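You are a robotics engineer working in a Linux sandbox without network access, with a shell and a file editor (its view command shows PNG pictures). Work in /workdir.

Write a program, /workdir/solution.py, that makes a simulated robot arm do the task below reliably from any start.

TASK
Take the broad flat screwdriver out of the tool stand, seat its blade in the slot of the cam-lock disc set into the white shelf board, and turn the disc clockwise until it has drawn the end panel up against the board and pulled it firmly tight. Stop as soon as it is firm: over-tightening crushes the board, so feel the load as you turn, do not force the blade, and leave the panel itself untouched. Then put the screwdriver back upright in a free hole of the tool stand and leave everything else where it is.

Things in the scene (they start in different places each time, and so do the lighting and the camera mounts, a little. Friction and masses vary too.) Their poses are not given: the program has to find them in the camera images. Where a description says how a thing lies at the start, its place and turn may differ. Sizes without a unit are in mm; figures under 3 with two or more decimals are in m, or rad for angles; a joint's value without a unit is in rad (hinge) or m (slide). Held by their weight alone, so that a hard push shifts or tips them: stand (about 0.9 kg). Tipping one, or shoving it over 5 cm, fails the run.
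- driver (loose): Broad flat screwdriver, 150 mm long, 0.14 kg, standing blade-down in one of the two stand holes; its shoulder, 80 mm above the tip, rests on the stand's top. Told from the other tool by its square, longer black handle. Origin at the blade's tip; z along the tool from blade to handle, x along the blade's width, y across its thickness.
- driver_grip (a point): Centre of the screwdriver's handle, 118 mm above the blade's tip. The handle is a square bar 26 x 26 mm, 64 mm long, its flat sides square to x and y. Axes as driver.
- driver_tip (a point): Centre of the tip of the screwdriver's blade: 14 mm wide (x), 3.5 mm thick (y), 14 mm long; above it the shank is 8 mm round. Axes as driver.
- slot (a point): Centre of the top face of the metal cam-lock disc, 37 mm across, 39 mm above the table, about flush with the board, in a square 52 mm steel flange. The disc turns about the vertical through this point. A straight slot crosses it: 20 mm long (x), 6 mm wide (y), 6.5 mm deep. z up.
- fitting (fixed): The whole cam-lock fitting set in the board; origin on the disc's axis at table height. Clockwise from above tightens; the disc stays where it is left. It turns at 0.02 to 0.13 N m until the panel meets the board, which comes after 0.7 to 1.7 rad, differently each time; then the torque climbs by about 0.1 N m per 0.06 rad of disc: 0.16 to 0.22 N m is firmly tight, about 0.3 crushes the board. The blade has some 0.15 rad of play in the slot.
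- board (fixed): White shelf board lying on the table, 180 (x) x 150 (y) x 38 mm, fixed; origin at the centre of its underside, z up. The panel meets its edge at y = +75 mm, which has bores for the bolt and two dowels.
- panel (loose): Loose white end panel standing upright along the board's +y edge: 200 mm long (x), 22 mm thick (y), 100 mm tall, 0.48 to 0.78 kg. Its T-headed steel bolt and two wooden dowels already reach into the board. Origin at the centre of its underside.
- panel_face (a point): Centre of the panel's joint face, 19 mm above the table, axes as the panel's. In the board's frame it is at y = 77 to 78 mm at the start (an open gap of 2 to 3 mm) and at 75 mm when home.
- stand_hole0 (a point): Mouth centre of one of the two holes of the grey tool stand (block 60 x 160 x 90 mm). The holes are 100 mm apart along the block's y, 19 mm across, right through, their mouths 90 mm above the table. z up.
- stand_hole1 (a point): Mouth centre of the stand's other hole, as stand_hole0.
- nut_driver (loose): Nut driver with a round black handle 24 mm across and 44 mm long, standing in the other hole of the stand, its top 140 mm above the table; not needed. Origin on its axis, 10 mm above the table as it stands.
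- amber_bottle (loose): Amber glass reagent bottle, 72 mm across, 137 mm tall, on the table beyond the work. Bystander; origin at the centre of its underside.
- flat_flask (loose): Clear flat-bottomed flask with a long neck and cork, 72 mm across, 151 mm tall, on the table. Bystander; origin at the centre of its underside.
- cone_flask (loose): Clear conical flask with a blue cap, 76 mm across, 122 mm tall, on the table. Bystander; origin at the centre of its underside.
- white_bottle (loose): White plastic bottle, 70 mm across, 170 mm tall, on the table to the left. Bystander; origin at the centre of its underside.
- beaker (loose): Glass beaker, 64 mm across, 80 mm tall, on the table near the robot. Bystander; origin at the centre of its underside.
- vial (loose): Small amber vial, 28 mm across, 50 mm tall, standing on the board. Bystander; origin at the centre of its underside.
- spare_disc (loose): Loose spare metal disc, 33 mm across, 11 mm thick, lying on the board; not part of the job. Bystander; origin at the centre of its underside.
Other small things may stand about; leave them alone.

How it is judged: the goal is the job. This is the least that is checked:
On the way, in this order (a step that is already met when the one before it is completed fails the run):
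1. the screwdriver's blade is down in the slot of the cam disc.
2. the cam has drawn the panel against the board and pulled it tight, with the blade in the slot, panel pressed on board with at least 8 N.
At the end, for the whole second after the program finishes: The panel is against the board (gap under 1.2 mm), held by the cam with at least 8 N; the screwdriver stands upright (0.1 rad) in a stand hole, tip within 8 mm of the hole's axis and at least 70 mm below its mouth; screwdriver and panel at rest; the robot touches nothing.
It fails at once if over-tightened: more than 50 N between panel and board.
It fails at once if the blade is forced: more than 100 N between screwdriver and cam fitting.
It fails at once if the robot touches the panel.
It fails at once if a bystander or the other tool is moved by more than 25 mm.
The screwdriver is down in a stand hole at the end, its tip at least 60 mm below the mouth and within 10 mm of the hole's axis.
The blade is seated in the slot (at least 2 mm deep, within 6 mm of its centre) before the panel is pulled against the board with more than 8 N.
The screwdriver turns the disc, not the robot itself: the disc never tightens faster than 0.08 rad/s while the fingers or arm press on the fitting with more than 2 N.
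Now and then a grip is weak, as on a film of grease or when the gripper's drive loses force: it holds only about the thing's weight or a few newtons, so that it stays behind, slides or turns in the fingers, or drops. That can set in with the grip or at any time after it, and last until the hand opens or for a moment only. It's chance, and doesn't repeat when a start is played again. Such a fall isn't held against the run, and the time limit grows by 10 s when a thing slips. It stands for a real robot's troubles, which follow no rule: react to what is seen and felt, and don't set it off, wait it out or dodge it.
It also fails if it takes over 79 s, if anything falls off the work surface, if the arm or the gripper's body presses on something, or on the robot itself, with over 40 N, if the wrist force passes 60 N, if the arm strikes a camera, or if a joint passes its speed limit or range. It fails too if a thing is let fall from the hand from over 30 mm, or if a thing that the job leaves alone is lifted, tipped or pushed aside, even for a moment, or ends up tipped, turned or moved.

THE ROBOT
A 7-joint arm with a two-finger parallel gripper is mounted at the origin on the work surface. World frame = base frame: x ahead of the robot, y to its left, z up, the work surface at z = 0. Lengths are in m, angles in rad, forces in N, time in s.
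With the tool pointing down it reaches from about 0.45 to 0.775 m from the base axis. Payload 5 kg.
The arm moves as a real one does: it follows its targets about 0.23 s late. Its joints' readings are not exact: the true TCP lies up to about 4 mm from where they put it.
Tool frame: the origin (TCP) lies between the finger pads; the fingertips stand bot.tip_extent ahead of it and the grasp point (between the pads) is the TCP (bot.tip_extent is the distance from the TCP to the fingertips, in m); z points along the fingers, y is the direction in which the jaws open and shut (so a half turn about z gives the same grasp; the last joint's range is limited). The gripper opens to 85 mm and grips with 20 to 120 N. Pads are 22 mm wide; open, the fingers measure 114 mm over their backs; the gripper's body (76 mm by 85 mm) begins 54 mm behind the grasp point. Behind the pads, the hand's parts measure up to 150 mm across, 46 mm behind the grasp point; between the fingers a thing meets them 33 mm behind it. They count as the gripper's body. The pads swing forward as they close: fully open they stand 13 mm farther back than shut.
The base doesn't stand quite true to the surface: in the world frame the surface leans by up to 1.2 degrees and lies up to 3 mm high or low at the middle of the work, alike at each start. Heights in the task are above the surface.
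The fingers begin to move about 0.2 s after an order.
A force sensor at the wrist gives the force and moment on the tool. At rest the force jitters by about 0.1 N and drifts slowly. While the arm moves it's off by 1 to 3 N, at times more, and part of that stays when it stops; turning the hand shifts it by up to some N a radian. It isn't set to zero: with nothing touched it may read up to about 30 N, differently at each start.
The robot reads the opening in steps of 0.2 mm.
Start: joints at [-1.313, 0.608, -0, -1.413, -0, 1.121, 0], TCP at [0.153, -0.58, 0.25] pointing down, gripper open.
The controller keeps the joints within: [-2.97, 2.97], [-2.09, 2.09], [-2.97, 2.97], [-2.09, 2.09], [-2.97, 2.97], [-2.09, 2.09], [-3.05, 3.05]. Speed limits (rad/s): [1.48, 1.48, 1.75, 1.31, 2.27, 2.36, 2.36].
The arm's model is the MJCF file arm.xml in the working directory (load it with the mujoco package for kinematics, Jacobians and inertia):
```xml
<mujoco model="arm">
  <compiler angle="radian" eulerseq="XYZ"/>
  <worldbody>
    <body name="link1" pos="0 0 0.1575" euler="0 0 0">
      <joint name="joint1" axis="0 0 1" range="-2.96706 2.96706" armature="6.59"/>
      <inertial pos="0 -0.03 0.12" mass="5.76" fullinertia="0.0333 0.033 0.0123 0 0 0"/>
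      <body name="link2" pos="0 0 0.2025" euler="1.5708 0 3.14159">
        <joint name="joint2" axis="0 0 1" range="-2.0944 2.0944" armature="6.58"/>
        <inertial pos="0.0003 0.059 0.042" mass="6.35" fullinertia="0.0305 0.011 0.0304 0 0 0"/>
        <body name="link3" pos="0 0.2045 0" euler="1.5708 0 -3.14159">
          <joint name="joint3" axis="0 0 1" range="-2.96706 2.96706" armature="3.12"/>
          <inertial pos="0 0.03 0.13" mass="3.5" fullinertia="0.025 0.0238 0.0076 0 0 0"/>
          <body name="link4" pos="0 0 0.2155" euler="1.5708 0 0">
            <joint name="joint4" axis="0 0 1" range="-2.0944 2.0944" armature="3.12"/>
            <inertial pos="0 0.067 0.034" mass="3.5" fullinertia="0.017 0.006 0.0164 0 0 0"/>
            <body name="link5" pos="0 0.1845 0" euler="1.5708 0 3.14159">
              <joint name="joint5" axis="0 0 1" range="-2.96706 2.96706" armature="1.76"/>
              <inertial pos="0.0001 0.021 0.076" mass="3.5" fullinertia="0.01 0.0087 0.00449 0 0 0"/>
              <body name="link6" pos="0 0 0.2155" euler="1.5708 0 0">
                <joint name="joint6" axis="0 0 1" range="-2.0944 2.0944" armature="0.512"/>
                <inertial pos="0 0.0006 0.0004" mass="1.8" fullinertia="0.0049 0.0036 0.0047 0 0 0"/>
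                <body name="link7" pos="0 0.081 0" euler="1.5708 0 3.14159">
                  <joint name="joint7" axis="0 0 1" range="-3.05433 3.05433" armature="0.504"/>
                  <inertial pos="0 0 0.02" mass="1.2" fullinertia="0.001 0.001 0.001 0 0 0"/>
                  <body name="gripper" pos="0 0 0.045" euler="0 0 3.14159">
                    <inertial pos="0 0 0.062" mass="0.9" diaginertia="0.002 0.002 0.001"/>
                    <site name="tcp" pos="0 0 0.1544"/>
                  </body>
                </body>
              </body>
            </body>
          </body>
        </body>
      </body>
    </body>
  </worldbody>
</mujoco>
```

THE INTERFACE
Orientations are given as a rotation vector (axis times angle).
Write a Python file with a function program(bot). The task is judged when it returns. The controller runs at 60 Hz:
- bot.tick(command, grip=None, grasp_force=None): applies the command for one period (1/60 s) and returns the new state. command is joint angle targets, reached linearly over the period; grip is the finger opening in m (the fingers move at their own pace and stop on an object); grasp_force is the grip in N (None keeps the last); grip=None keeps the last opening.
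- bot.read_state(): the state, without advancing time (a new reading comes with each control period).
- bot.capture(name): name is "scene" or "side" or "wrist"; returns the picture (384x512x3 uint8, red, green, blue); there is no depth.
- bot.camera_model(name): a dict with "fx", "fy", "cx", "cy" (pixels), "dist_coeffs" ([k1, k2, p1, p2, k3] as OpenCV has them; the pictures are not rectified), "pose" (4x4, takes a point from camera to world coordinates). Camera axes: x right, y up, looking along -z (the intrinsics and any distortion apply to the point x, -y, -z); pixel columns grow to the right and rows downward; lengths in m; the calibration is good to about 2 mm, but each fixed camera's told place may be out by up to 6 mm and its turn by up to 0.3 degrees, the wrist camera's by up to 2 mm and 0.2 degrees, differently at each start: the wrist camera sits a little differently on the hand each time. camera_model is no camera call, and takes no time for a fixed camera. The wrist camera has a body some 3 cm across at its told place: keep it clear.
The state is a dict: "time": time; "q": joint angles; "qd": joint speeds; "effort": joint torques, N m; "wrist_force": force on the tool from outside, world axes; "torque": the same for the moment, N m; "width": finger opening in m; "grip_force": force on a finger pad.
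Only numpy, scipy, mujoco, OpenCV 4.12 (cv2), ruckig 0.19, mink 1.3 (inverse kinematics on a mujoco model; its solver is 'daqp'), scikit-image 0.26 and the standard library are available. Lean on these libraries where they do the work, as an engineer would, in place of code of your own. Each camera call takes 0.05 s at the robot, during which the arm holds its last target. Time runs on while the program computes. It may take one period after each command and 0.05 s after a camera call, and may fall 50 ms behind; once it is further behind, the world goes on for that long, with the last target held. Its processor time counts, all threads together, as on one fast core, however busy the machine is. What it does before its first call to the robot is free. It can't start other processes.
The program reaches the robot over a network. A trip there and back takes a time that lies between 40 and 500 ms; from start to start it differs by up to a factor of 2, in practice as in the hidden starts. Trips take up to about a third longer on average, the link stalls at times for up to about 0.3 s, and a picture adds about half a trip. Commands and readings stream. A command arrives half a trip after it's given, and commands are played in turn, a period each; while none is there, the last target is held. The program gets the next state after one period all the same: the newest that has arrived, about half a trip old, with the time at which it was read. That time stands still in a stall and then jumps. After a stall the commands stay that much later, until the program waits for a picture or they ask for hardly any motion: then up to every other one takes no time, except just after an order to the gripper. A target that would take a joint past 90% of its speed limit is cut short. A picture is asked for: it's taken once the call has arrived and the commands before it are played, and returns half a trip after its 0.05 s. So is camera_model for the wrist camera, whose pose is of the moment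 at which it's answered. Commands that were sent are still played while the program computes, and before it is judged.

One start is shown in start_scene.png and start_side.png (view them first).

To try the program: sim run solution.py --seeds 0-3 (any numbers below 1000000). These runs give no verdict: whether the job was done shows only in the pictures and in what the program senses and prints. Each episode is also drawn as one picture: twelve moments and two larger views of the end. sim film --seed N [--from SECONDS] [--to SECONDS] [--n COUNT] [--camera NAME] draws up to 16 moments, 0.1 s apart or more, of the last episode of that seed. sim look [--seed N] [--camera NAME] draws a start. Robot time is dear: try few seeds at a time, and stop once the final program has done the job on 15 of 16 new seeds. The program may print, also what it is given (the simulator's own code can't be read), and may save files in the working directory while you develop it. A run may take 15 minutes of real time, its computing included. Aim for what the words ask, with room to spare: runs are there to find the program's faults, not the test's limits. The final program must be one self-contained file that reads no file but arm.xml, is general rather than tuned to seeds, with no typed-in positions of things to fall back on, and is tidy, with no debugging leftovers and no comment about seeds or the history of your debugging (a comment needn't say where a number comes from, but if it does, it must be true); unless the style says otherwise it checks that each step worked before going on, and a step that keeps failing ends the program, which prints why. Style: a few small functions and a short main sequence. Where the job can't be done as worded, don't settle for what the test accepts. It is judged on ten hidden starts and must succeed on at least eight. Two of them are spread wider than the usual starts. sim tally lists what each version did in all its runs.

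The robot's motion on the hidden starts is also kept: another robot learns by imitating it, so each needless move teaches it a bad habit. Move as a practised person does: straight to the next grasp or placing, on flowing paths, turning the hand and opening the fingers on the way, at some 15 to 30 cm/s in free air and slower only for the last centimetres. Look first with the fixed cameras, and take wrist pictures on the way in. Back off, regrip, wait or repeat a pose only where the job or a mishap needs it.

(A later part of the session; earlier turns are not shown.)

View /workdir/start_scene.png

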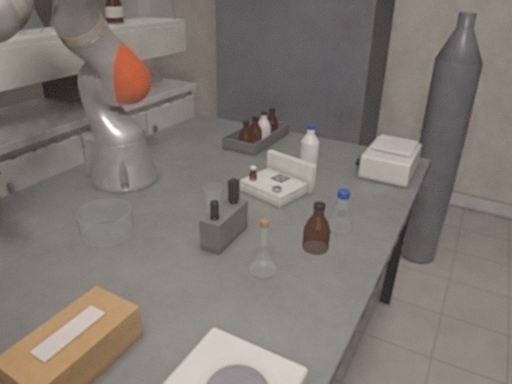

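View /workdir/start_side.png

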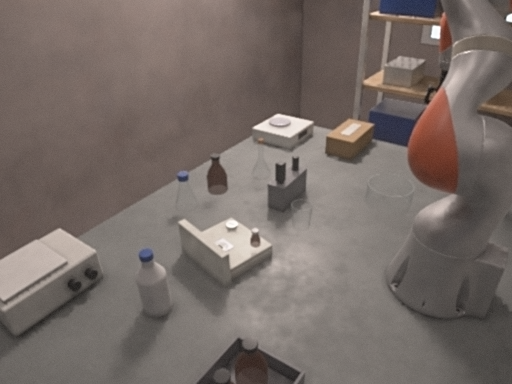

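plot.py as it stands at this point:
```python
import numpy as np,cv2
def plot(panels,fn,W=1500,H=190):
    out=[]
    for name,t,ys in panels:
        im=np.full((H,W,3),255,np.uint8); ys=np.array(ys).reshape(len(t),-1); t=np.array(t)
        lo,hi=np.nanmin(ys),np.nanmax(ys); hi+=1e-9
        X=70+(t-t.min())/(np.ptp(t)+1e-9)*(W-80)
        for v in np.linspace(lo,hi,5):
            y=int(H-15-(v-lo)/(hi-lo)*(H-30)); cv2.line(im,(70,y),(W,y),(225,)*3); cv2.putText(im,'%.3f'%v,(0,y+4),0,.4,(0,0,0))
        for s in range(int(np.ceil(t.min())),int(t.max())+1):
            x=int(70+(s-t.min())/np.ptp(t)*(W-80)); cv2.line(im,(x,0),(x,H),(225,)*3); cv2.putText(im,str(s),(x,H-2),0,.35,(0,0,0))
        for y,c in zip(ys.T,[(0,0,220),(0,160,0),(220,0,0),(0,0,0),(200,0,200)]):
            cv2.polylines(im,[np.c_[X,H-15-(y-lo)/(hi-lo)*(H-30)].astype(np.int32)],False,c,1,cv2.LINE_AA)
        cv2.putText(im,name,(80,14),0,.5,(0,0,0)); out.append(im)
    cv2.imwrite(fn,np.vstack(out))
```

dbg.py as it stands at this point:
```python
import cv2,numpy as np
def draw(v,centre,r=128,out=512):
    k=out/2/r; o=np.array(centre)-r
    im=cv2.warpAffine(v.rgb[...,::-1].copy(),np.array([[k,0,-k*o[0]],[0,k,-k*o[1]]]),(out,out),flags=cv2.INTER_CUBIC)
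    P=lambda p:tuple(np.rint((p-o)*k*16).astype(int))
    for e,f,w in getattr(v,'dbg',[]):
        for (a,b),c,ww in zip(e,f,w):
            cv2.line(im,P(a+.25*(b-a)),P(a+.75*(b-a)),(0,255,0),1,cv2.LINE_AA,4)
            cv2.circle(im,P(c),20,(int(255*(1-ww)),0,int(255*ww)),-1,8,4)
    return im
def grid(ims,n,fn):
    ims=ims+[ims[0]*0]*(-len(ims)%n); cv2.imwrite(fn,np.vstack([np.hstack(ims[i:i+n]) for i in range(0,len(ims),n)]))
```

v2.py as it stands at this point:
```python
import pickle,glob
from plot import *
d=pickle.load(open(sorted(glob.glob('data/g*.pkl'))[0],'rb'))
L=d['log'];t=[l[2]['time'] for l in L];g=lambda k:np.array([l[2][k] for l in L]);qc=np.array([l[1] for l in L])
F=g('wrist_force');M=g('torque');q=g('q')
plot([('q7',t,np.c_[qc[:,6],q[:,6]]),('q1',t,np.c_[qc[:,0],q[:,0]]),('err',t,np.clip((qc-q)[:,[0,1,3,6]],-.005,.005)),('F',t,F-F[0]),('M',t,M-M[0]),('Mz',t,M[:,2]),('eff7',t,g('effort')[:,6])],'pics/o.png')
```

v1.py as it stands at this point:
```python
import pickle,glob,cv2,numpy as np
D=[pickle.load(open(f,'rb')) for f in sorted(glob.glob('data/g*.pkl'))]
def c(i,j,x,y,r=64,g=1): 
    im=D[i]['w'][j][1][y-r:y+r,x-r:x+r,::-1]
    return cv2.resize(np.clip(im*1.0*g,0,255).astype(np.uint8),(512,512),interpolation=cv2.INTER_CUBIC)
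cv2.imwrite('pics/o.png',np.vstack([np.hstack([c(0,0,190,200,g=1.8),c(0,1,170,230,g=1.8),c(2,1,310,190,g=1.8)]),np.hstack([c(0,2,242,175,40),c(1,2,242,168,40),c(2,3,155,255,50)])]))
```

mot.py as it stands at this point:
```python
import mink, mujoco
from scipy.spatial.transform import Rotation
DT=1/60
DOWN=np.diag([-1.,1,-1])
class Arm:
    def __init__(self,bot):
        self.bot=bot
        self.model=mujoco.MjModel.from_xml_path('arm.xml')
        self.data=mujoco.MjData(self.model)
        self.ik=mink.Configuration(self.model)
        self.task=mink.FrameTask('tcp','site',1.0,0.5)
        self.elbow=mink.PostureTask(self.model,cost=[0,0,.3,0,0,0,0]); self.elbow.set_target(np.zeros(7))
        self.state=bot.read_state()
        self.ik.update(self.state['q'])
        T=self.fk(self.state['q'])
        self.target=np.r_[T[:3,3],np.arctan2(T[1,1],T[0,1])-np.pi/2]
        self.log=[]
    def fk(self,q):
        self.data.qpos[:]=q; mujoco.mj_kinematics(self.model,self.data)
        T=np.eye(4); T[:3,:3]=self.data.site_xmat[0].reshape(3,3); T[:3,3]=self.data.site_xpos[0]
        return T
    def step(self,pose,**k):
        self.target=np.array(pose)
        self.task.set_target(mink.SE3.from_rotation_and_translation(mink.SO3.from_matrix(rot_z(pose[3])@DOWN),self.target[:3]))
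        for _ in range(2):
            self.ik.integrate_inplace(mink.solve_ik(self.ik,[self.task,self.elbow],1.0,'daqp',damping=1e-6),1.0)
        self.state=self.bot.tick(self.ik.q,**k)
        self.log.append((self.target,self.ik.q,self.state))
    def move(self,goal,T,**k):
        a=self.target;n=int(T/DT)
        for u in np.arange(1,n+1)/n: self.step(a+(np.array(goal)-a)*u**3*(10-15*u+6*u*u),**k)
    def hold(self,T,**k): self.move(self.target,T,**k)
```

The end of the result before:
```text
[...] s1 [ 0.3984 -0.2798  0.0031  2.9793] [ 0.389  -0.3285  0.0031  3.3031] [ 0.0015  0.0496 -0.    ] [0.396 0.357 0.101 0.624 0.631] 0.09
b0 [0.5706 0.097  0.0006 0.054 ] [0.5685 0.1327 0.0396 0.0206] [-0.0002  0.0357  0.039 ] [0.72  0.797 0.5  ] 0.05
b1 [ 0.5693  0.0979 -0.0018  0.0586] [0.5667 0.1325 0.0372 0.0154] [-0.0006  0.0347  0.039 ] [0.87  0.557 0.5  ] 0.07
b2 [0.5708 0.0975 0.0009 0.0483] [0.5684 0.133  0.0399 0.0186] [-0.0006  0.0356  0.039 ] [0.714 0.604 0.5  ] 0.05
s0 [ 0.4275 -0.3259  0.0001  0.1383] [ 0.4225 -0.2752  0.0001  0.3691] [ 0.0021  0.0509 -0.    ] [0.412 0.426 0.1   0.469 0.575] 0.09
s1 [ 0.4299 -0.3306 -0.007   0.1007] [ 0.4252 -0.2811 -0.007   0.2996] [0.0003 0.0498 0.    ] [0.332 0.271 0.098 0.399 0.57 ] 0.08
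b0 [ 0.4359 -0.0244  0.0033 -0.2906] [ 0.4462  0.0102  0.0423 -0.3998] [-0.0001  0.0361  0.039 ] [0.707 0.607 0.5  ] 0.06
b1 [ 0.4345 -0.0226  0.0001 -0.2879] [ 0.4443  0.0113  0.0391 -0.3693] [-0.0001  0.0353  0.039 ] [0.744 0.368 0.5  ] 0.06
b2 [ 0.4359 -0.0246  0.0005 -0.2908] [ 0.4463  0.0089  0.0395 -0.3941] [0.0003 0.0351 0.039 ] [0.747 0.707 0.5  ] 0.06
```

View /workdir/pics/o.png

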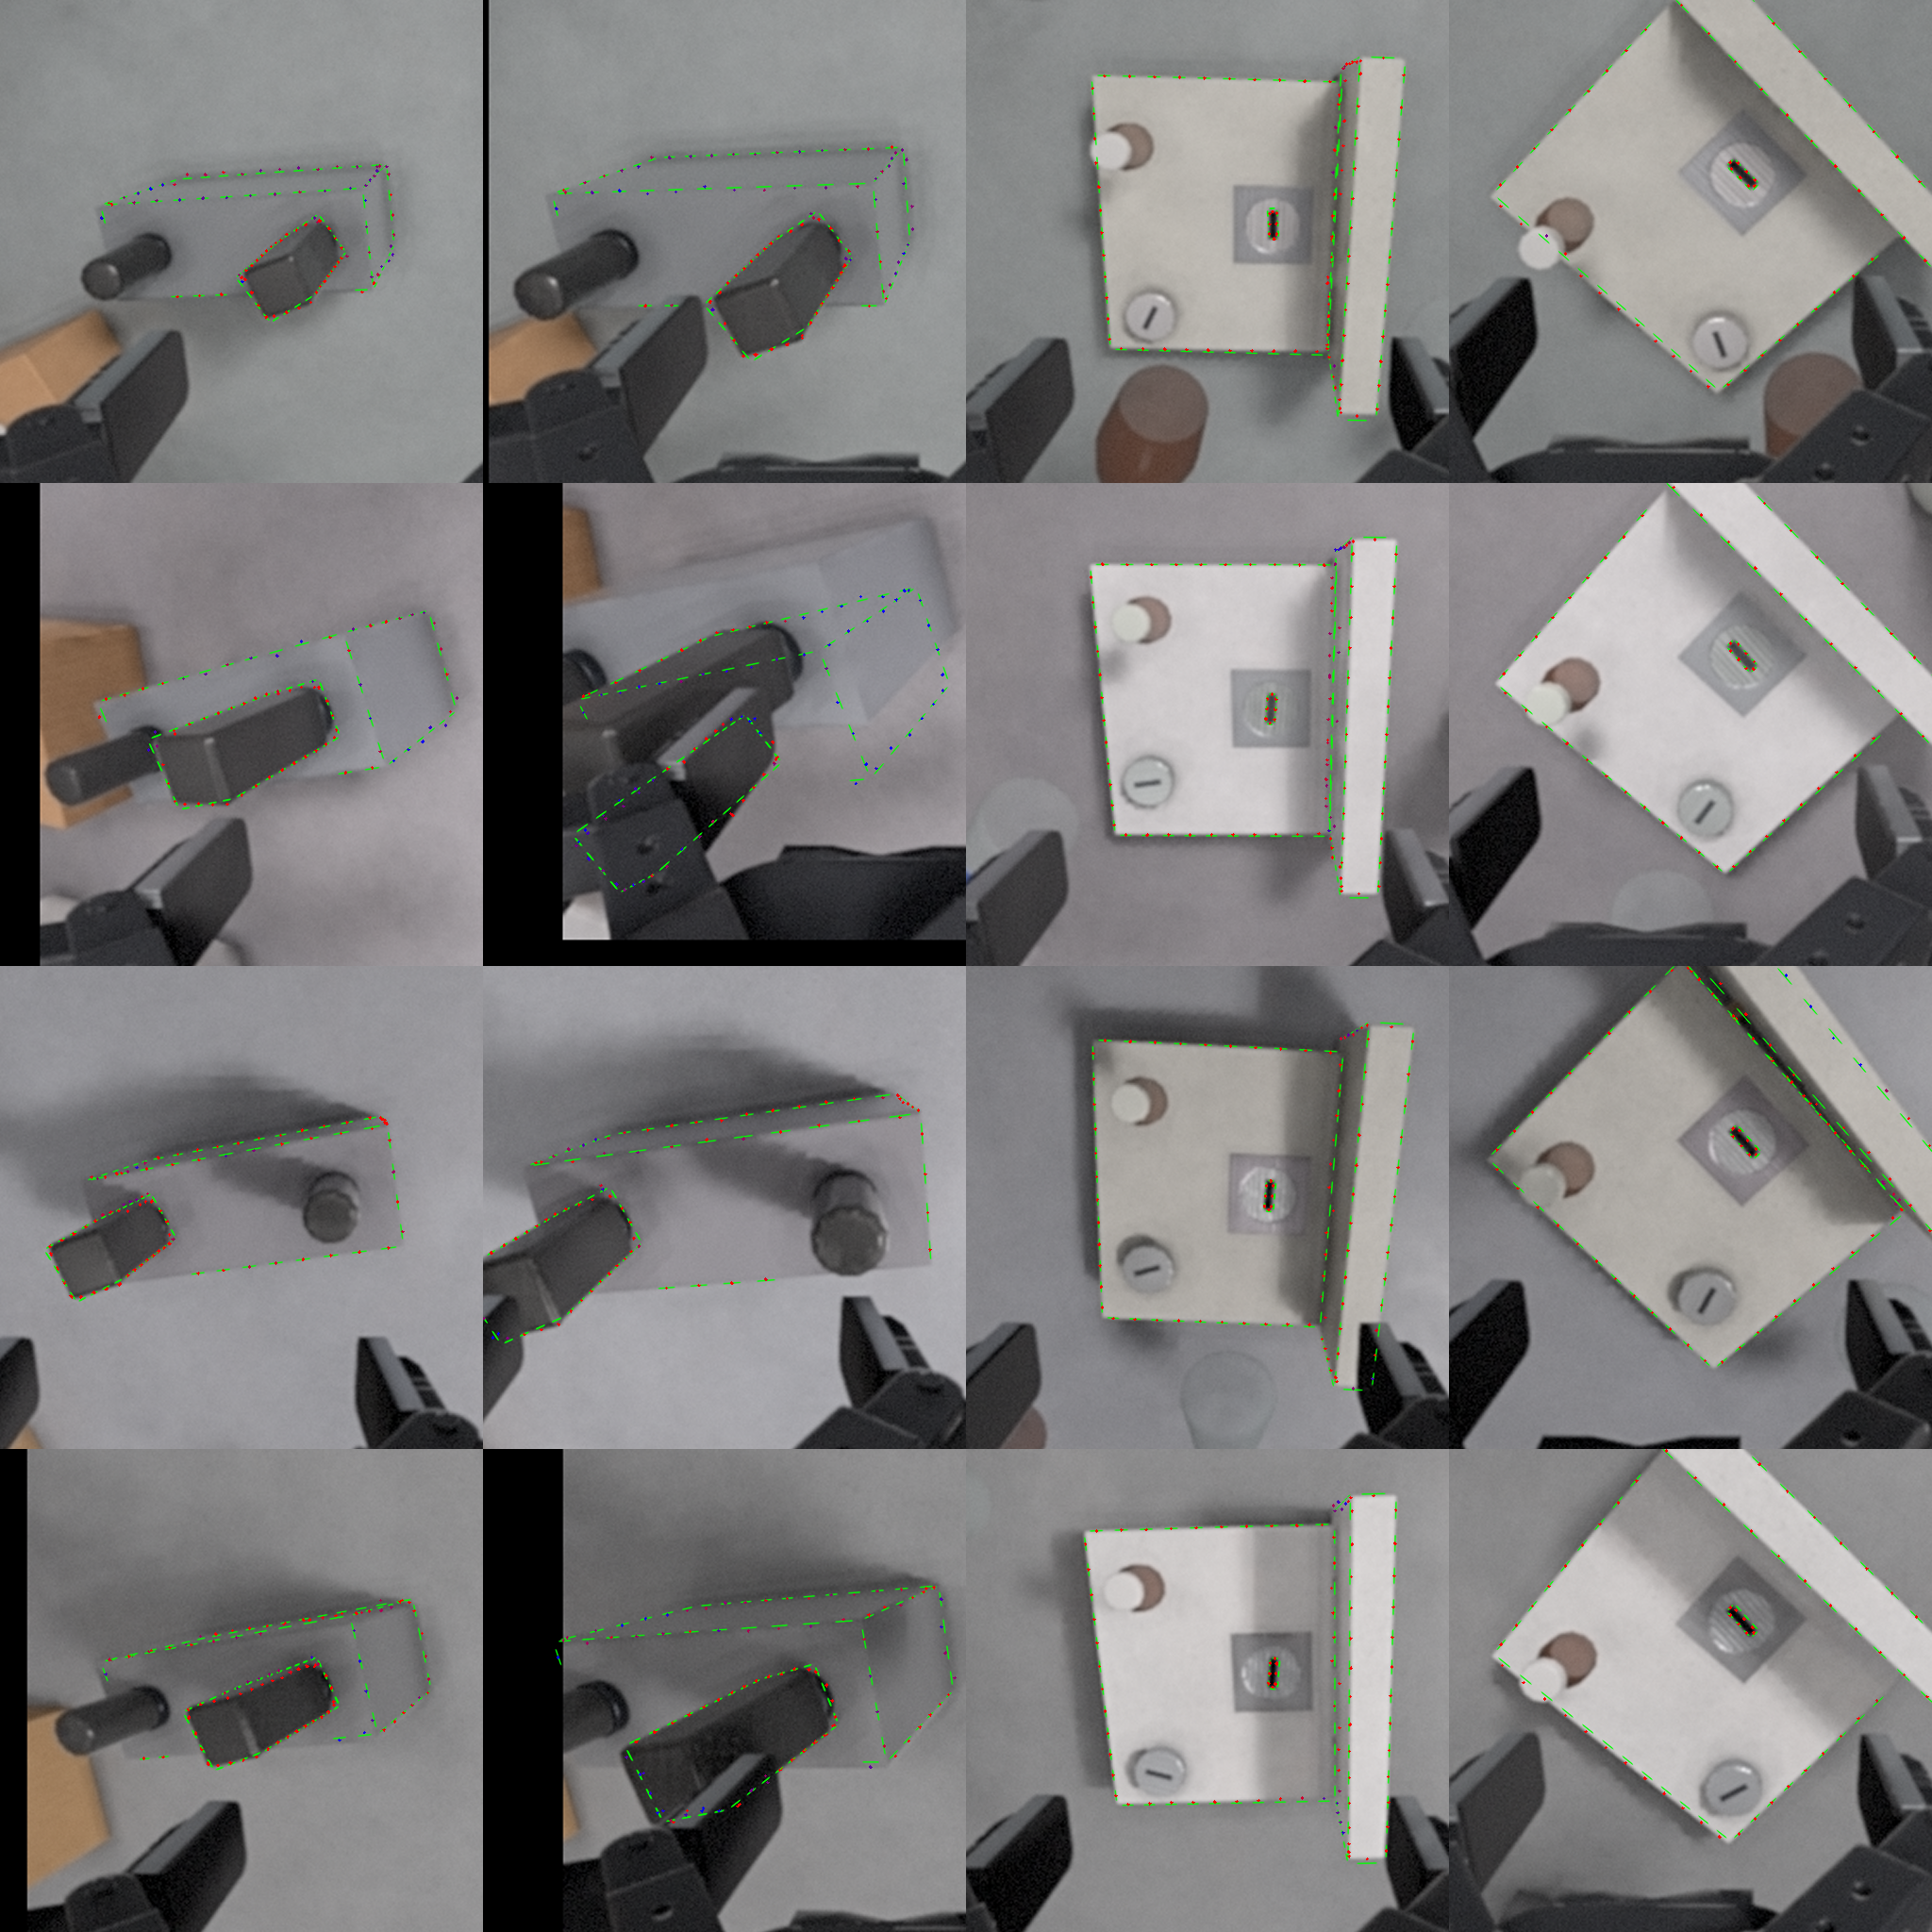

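```bash
cd /workdir; cat > t3.py <<'E'
import pickle,glob,numpy as np
from scipy.signal import lfilter
from scipy.optimize import least_squares
for f in sorted(glob.glob('data/g*.pkl')):
    L=pickle.load(open(f,'rb'))['log'];t=np.array([l[2]['time'] for l in L]);qc=np.array([l[1] for l in L])[:,1];q=np.array([l[2]['q'] for l in L])[:,1]
    k=np.where((t>3.9)&(t<8.2))[0]; k=np.arange(162+42+30,162+42+30+36+120+30)
    def sim(p):
        i=np.arange(len(qc));x=np.interp(i-p[0]*60,i,qc)-qc[0]
        for tau in p[1:]:
            a=tau/(tau+1/60);x=lfilter([1-a],[1,-a],x)
        return (x+qc[0]-q)[k]
    r=least_squares(sim,[.1,.1,.05],bounds=(0,1));print(r.x,np.std(r.fun))
E
python t3.py
sed -i 's/DOWN=np.diag(\[-1.,1,-1\])/DOWN=np.diag([1.,-1,-1])/; s/np.arctan2(T\[1,1\],T\[0,1\])-np.pi\/2/np.arctan2(T[1,0],T[0,0])/' mot.py
cat > p2.py <<'E'
import pickle,time
def wrap(a,period,near): return near+(a-near+period/2)%period-period/2
def program(bot):
    np.set_printoptions(precision=4,suppress=True)
    arm=Arm(bot); D={'w':[]}
    vs=[]
    for n in('scene','side'):
        D[n]=bot.capture(n);m=D[n+'_m']=bot.camera_model(n);vs.append(View(D[n],m,m['pose']))
    s=find_stand(vs)[0];b=find_board(vs)[0];D['stand']=s;D['board']=b
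    def snap(tag):
        arm.hold(.45);im=bot.capture('wrist');m=bot.camera_model('wrist');D['w'].append((tag,im,m,bot.read_state()));return View(im,m,m['pose'])
    h=place([0,.05,0],s); y=wrap(s[3],np.pi,0)
    arm.move([h[0],h[1],.25,y],2.2,grip=.06)
    s,h,q=look_stand(snap('s0'),s);print(s,h,np.round(q,2))
    y=wrap(h[3],np.pi/2,y); g=h[2]+.136
    arm.move([h[0],h[1],.21,y],.7);snap('s1')
    arm.move([h[0],h[1],g,y],.8);arm.hold(.2);arm.hold(.9,grip=0.0,grasp_force=40);print(arm.state['width'],arm.state['grip_force'])
    arm.move([h[0],h[1],.3,y],1.2);snap('t0')
    c=place([0,.035,.039],b)
    arm.move([c[0],c[1],.126+.039+.08,b[3]],2)
    b,sl,q=look_board(snap('b0'),b);print(b,sl,np.round(q,2))
    y=wrap(sl[3],np.pi,0)
    arm.move([sl[0],sl[1],sl[2]+.126+.04,y],.7);snap('b1')
    arm.move([sl[0],sl[1],sl[2]+.126+.01,y],.7);snap('b2')
    F0=np.mean([l[2]['wrist_force'] for l in arm.log[-8:]],0)
    for i in range(400):
        arm.step(arm.target-[0,0,.005*DT,0])
        if arm.state['wrist_force'][2]-F0[2]>4:break
    print('touch depth',sl[2]+.126-arm.fk(arm.state['q'])[2,3])
    snap('b3')
    D['log']=arm.log
    pickle.dump(D,open(f'data/h{time.time():.3f}.pkl','wb'))
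E
cat vis.py fine.py mot.py p2.py > probe2.py; sim run probe2.py --seeds 4-7
cat > v1.py <<'E'
import pickle,glob,cv2,numpy as np
rows=[]
for f in sorted(glob.glob('data/h*.pkl')):
    d=pickle.load(open(f,'rb')); w=[x[1][...,::-1] for x in d['w']]
    rows.append(np.hstack([w[0],w[2][:,128:384]]+[cv2.resize(x[140:236,195:275],None,fx=4,fy=4,interpolation=cv2.INTER_CUBIC) for x in w[3:]]))
cv2.imwrite('pics/o.png',np.vstack(rows))
E
python v1.py
```

View /workdir/pics/o.png

```text
[0.14298457 0.10428664 0.05320543] 6.817824316935924e-05
[0.1100842  0.10555868 0.05325711] 0.0006234821725295865
[1.33054427e-01 1.46152292e-01 1.49278911e-16] 0.0023810824090651646
[0.13354025 0.10248409 0.05613974] 6.44581531449691e-05
seed 4: ran (18.72 s, 0.66 s of it while the program computed)
  peaks (forces smoothed over 0.04 s; joint_speed as a share of its limit): {'wrist_N': 10.63, 'joint_speed': 0.63}
  printed:
    [ 0.5229 -0.2078  0.0011  0.0596] [ 0.5225 -0.1577  0.0011  0.0374] [0.22 0.29 0.1  0.54 0.54]
    0.029897999999999997 38.97100567817688
    [ 0.6693  0.0244 -0.0011 -0.2949] [ 0.6795  0.0568  0.0379 -0.3281] [0.49 0.75 0.62]
    touch depth 0.002169550155975003
seed 5: ran (20.83 s, 0.55 s of it while the program computed)
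  peaks (forces smoothed over 0.04 s; joint_speed as a share of its limit): {'wrist_N': 25.03, 'joint_speed': 0.45}
  printed:
    [ 0.5695 -0.2844  0.0013  2.5761] [ 0.5448 -0.3267  0.0013  2.7683] [0.26 0.41 0.1  0.62 0.44]
    0.025542 40.9859973192215
    [ 0.6173  0.0655  0.001  -0.1536] [ 0.6226  0.1004  0.04   -0.2561] [0.64 0.64 0.5 ]
    touch depth 0.013580552130403295
seed 6: ran (20.09 s, 0.53 s of it while the program computed)
  peaks (forces smoothed over 0.04 s; joint_speed as a share of its limit): {'wrist_N': 35.21, 'joint_speed': 0.53}
  printed:
    [ 0.5123 -0.28    0.0045 -2.8742] [ 0.5274 -0.3278  0.0045 -2.9361] [0.24 0.37 0.1  0.28 0.58]
    0.029897999999999997 39.078311026096344
    [ 0.5865  0.1319 -0.0008 -0.0904] [ 0.5901  0.1677  0.0382 -0.1986] [0.62 0.79 0.5 ]
    touch depth 0.009522949133553976
seed 7: ran (20.23 s, 0.47 s of it while the program computed)
  peaks (forces smoothed over 0.04 s; joint_speed as a share of its limit): {'wrist_N': 7.11, 'joint_speed': 0.61}
  printed:
    [ 0.5117 -0.2604 -0.0013  2.9532] [ 0.5028 -0.3102 -0.0013  3.5866] [0.15 0.39 0.1  0.4  0.5 ]
    0.03168 39.004103019833565
    [ 0.6063  0.0895  0.0006 -0.1935] [ 0.6129  0.1249  0.0396 -0.202 ] [0.65 0.64 0.62]
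    touch depth 0.009692813800809247
seed 4 drawn, picture: /workdir/pics/film_28_4.png
seed 5 drawn, picture: /workdir/pics/film_28_5.png
seed 6 drawn, picture: /workdir/pics/film_28_6.png
seed 7 drawn, picture: /workdir/pics/film_28_7.png
4 run
```

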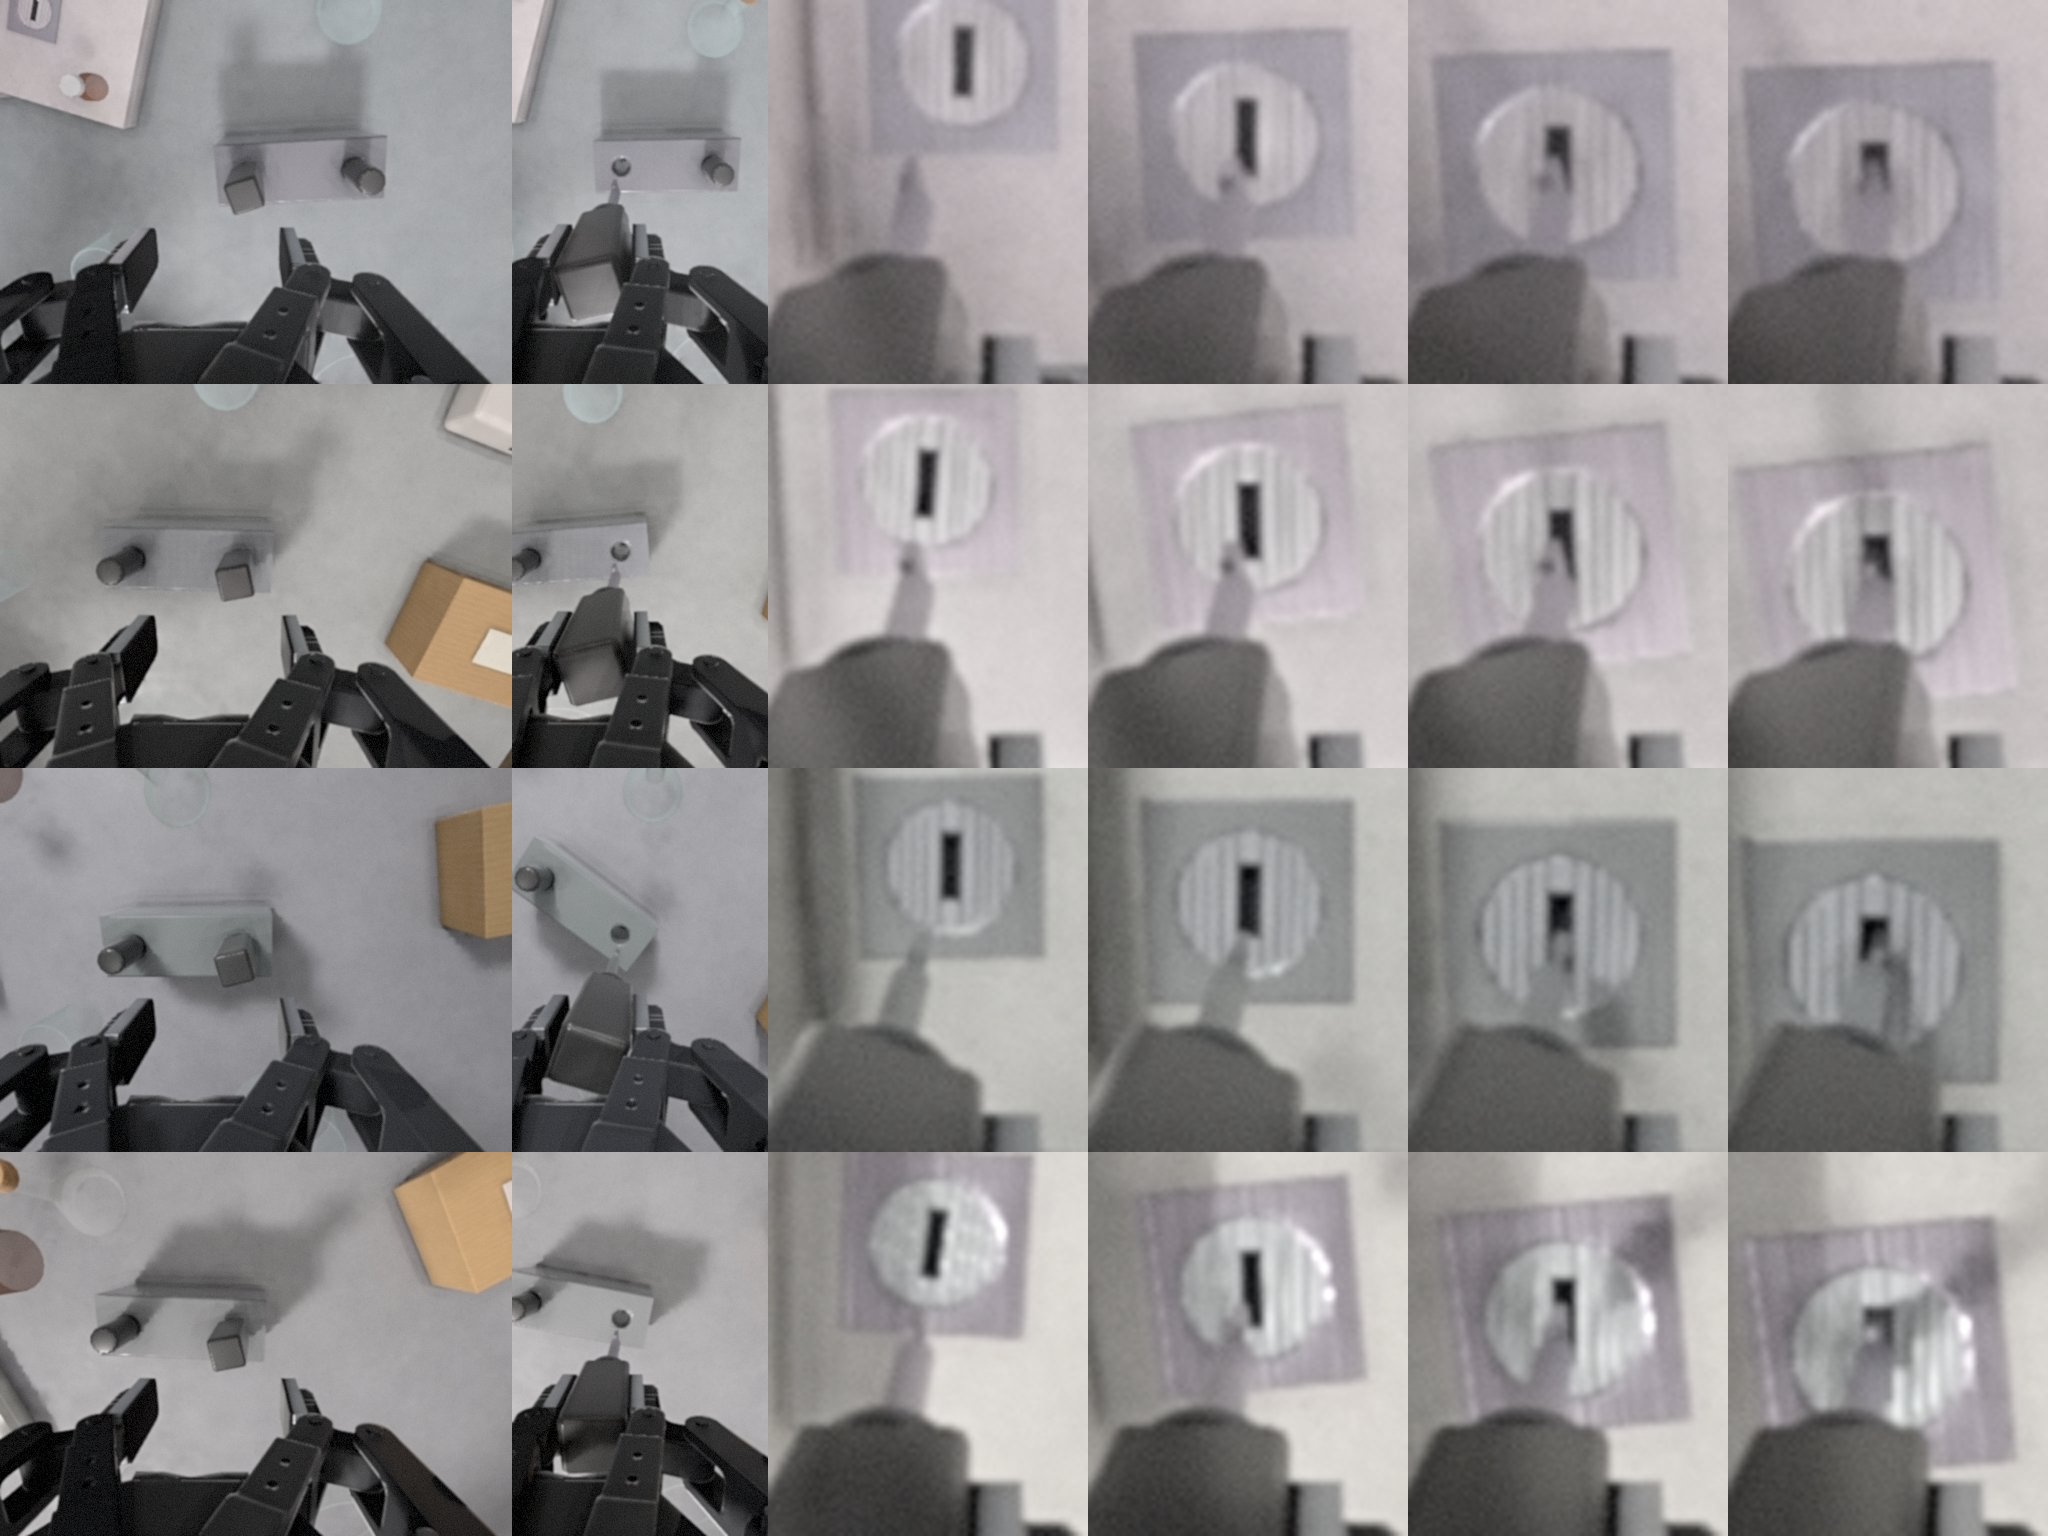

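```bash
cd /workdir; cat > v2.py <<'E'
import pickle,glob,mujoco
from plot import *
exec(open('vis.py').read()+open('fine.py').read());from dbg import *
m=mujoco.MjModel.from_xml_path('arm.xml');dd=mujoco.MjData(m)
def fk(q):
    dd.qpos[:]=q;mujoco.mj_kinematics(m,dd);return dd.site_xpos[0].copy()
P=[];ims=[]
for f in sorted(glob.glob('data/h*.pkl')):
    d=pickle.load(open(f,'rb'))
    L=d['log'];t=np.array([l[2]['time'] for l in L]);g=lambda k:np.array([l[2][k] for l in L])
    F=g('wrist_force');M=g('torque');z=np.array([fk(q)[2] for q in g('q')])
    P+=[('F',t,np.c_[F-F[0],g('grip_force')/4,(z-.17).clip(-.02,.02)*500]),('M',t,M-M[0])]
    for tag,im,mm,s in d['w'][:2]:
        v=View(im,mm,mm['pose']);a,h,q=look_stand(v,d['stand']);print(h)
        c=v.project(h[:3]+[0,0,.14]); ims.append(draw(v,c,45,384)); v.dbg=[];ims.append(draw(v,c,45,384))
plot(P,'pics/o.png');grid(ims,4,'pics/o2.png')
E
python v2.py
```

View /workdir/pics/o.png

View /workdir/pics/o2.png

```text
[ 0.52249682 -0.157687    0.00106252  0.03737169]
[ 0.51869573 -0.15619167 -0.01066262  0.30987998]
[ 0.52744467 -0.32781028  0.00447731 -2.93611559]
[ 0.52797245 -0.3289553   0.00295879 -2.9256646 ]
[ 5.02847270e-01 -3.10234836e-01 -1.27225297e-03  3.58663481e+00]
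[ 0.49993428 -0.30843522 -0.00622219  3.20312641]
[ 5.44779757e-01 -3.26698227e-01  1.34395228e-03  2.76829339e+00]
[ 5.43221643e-01 -3.25805121e-01  9.84987474e-04  2.63507373e+00]
```

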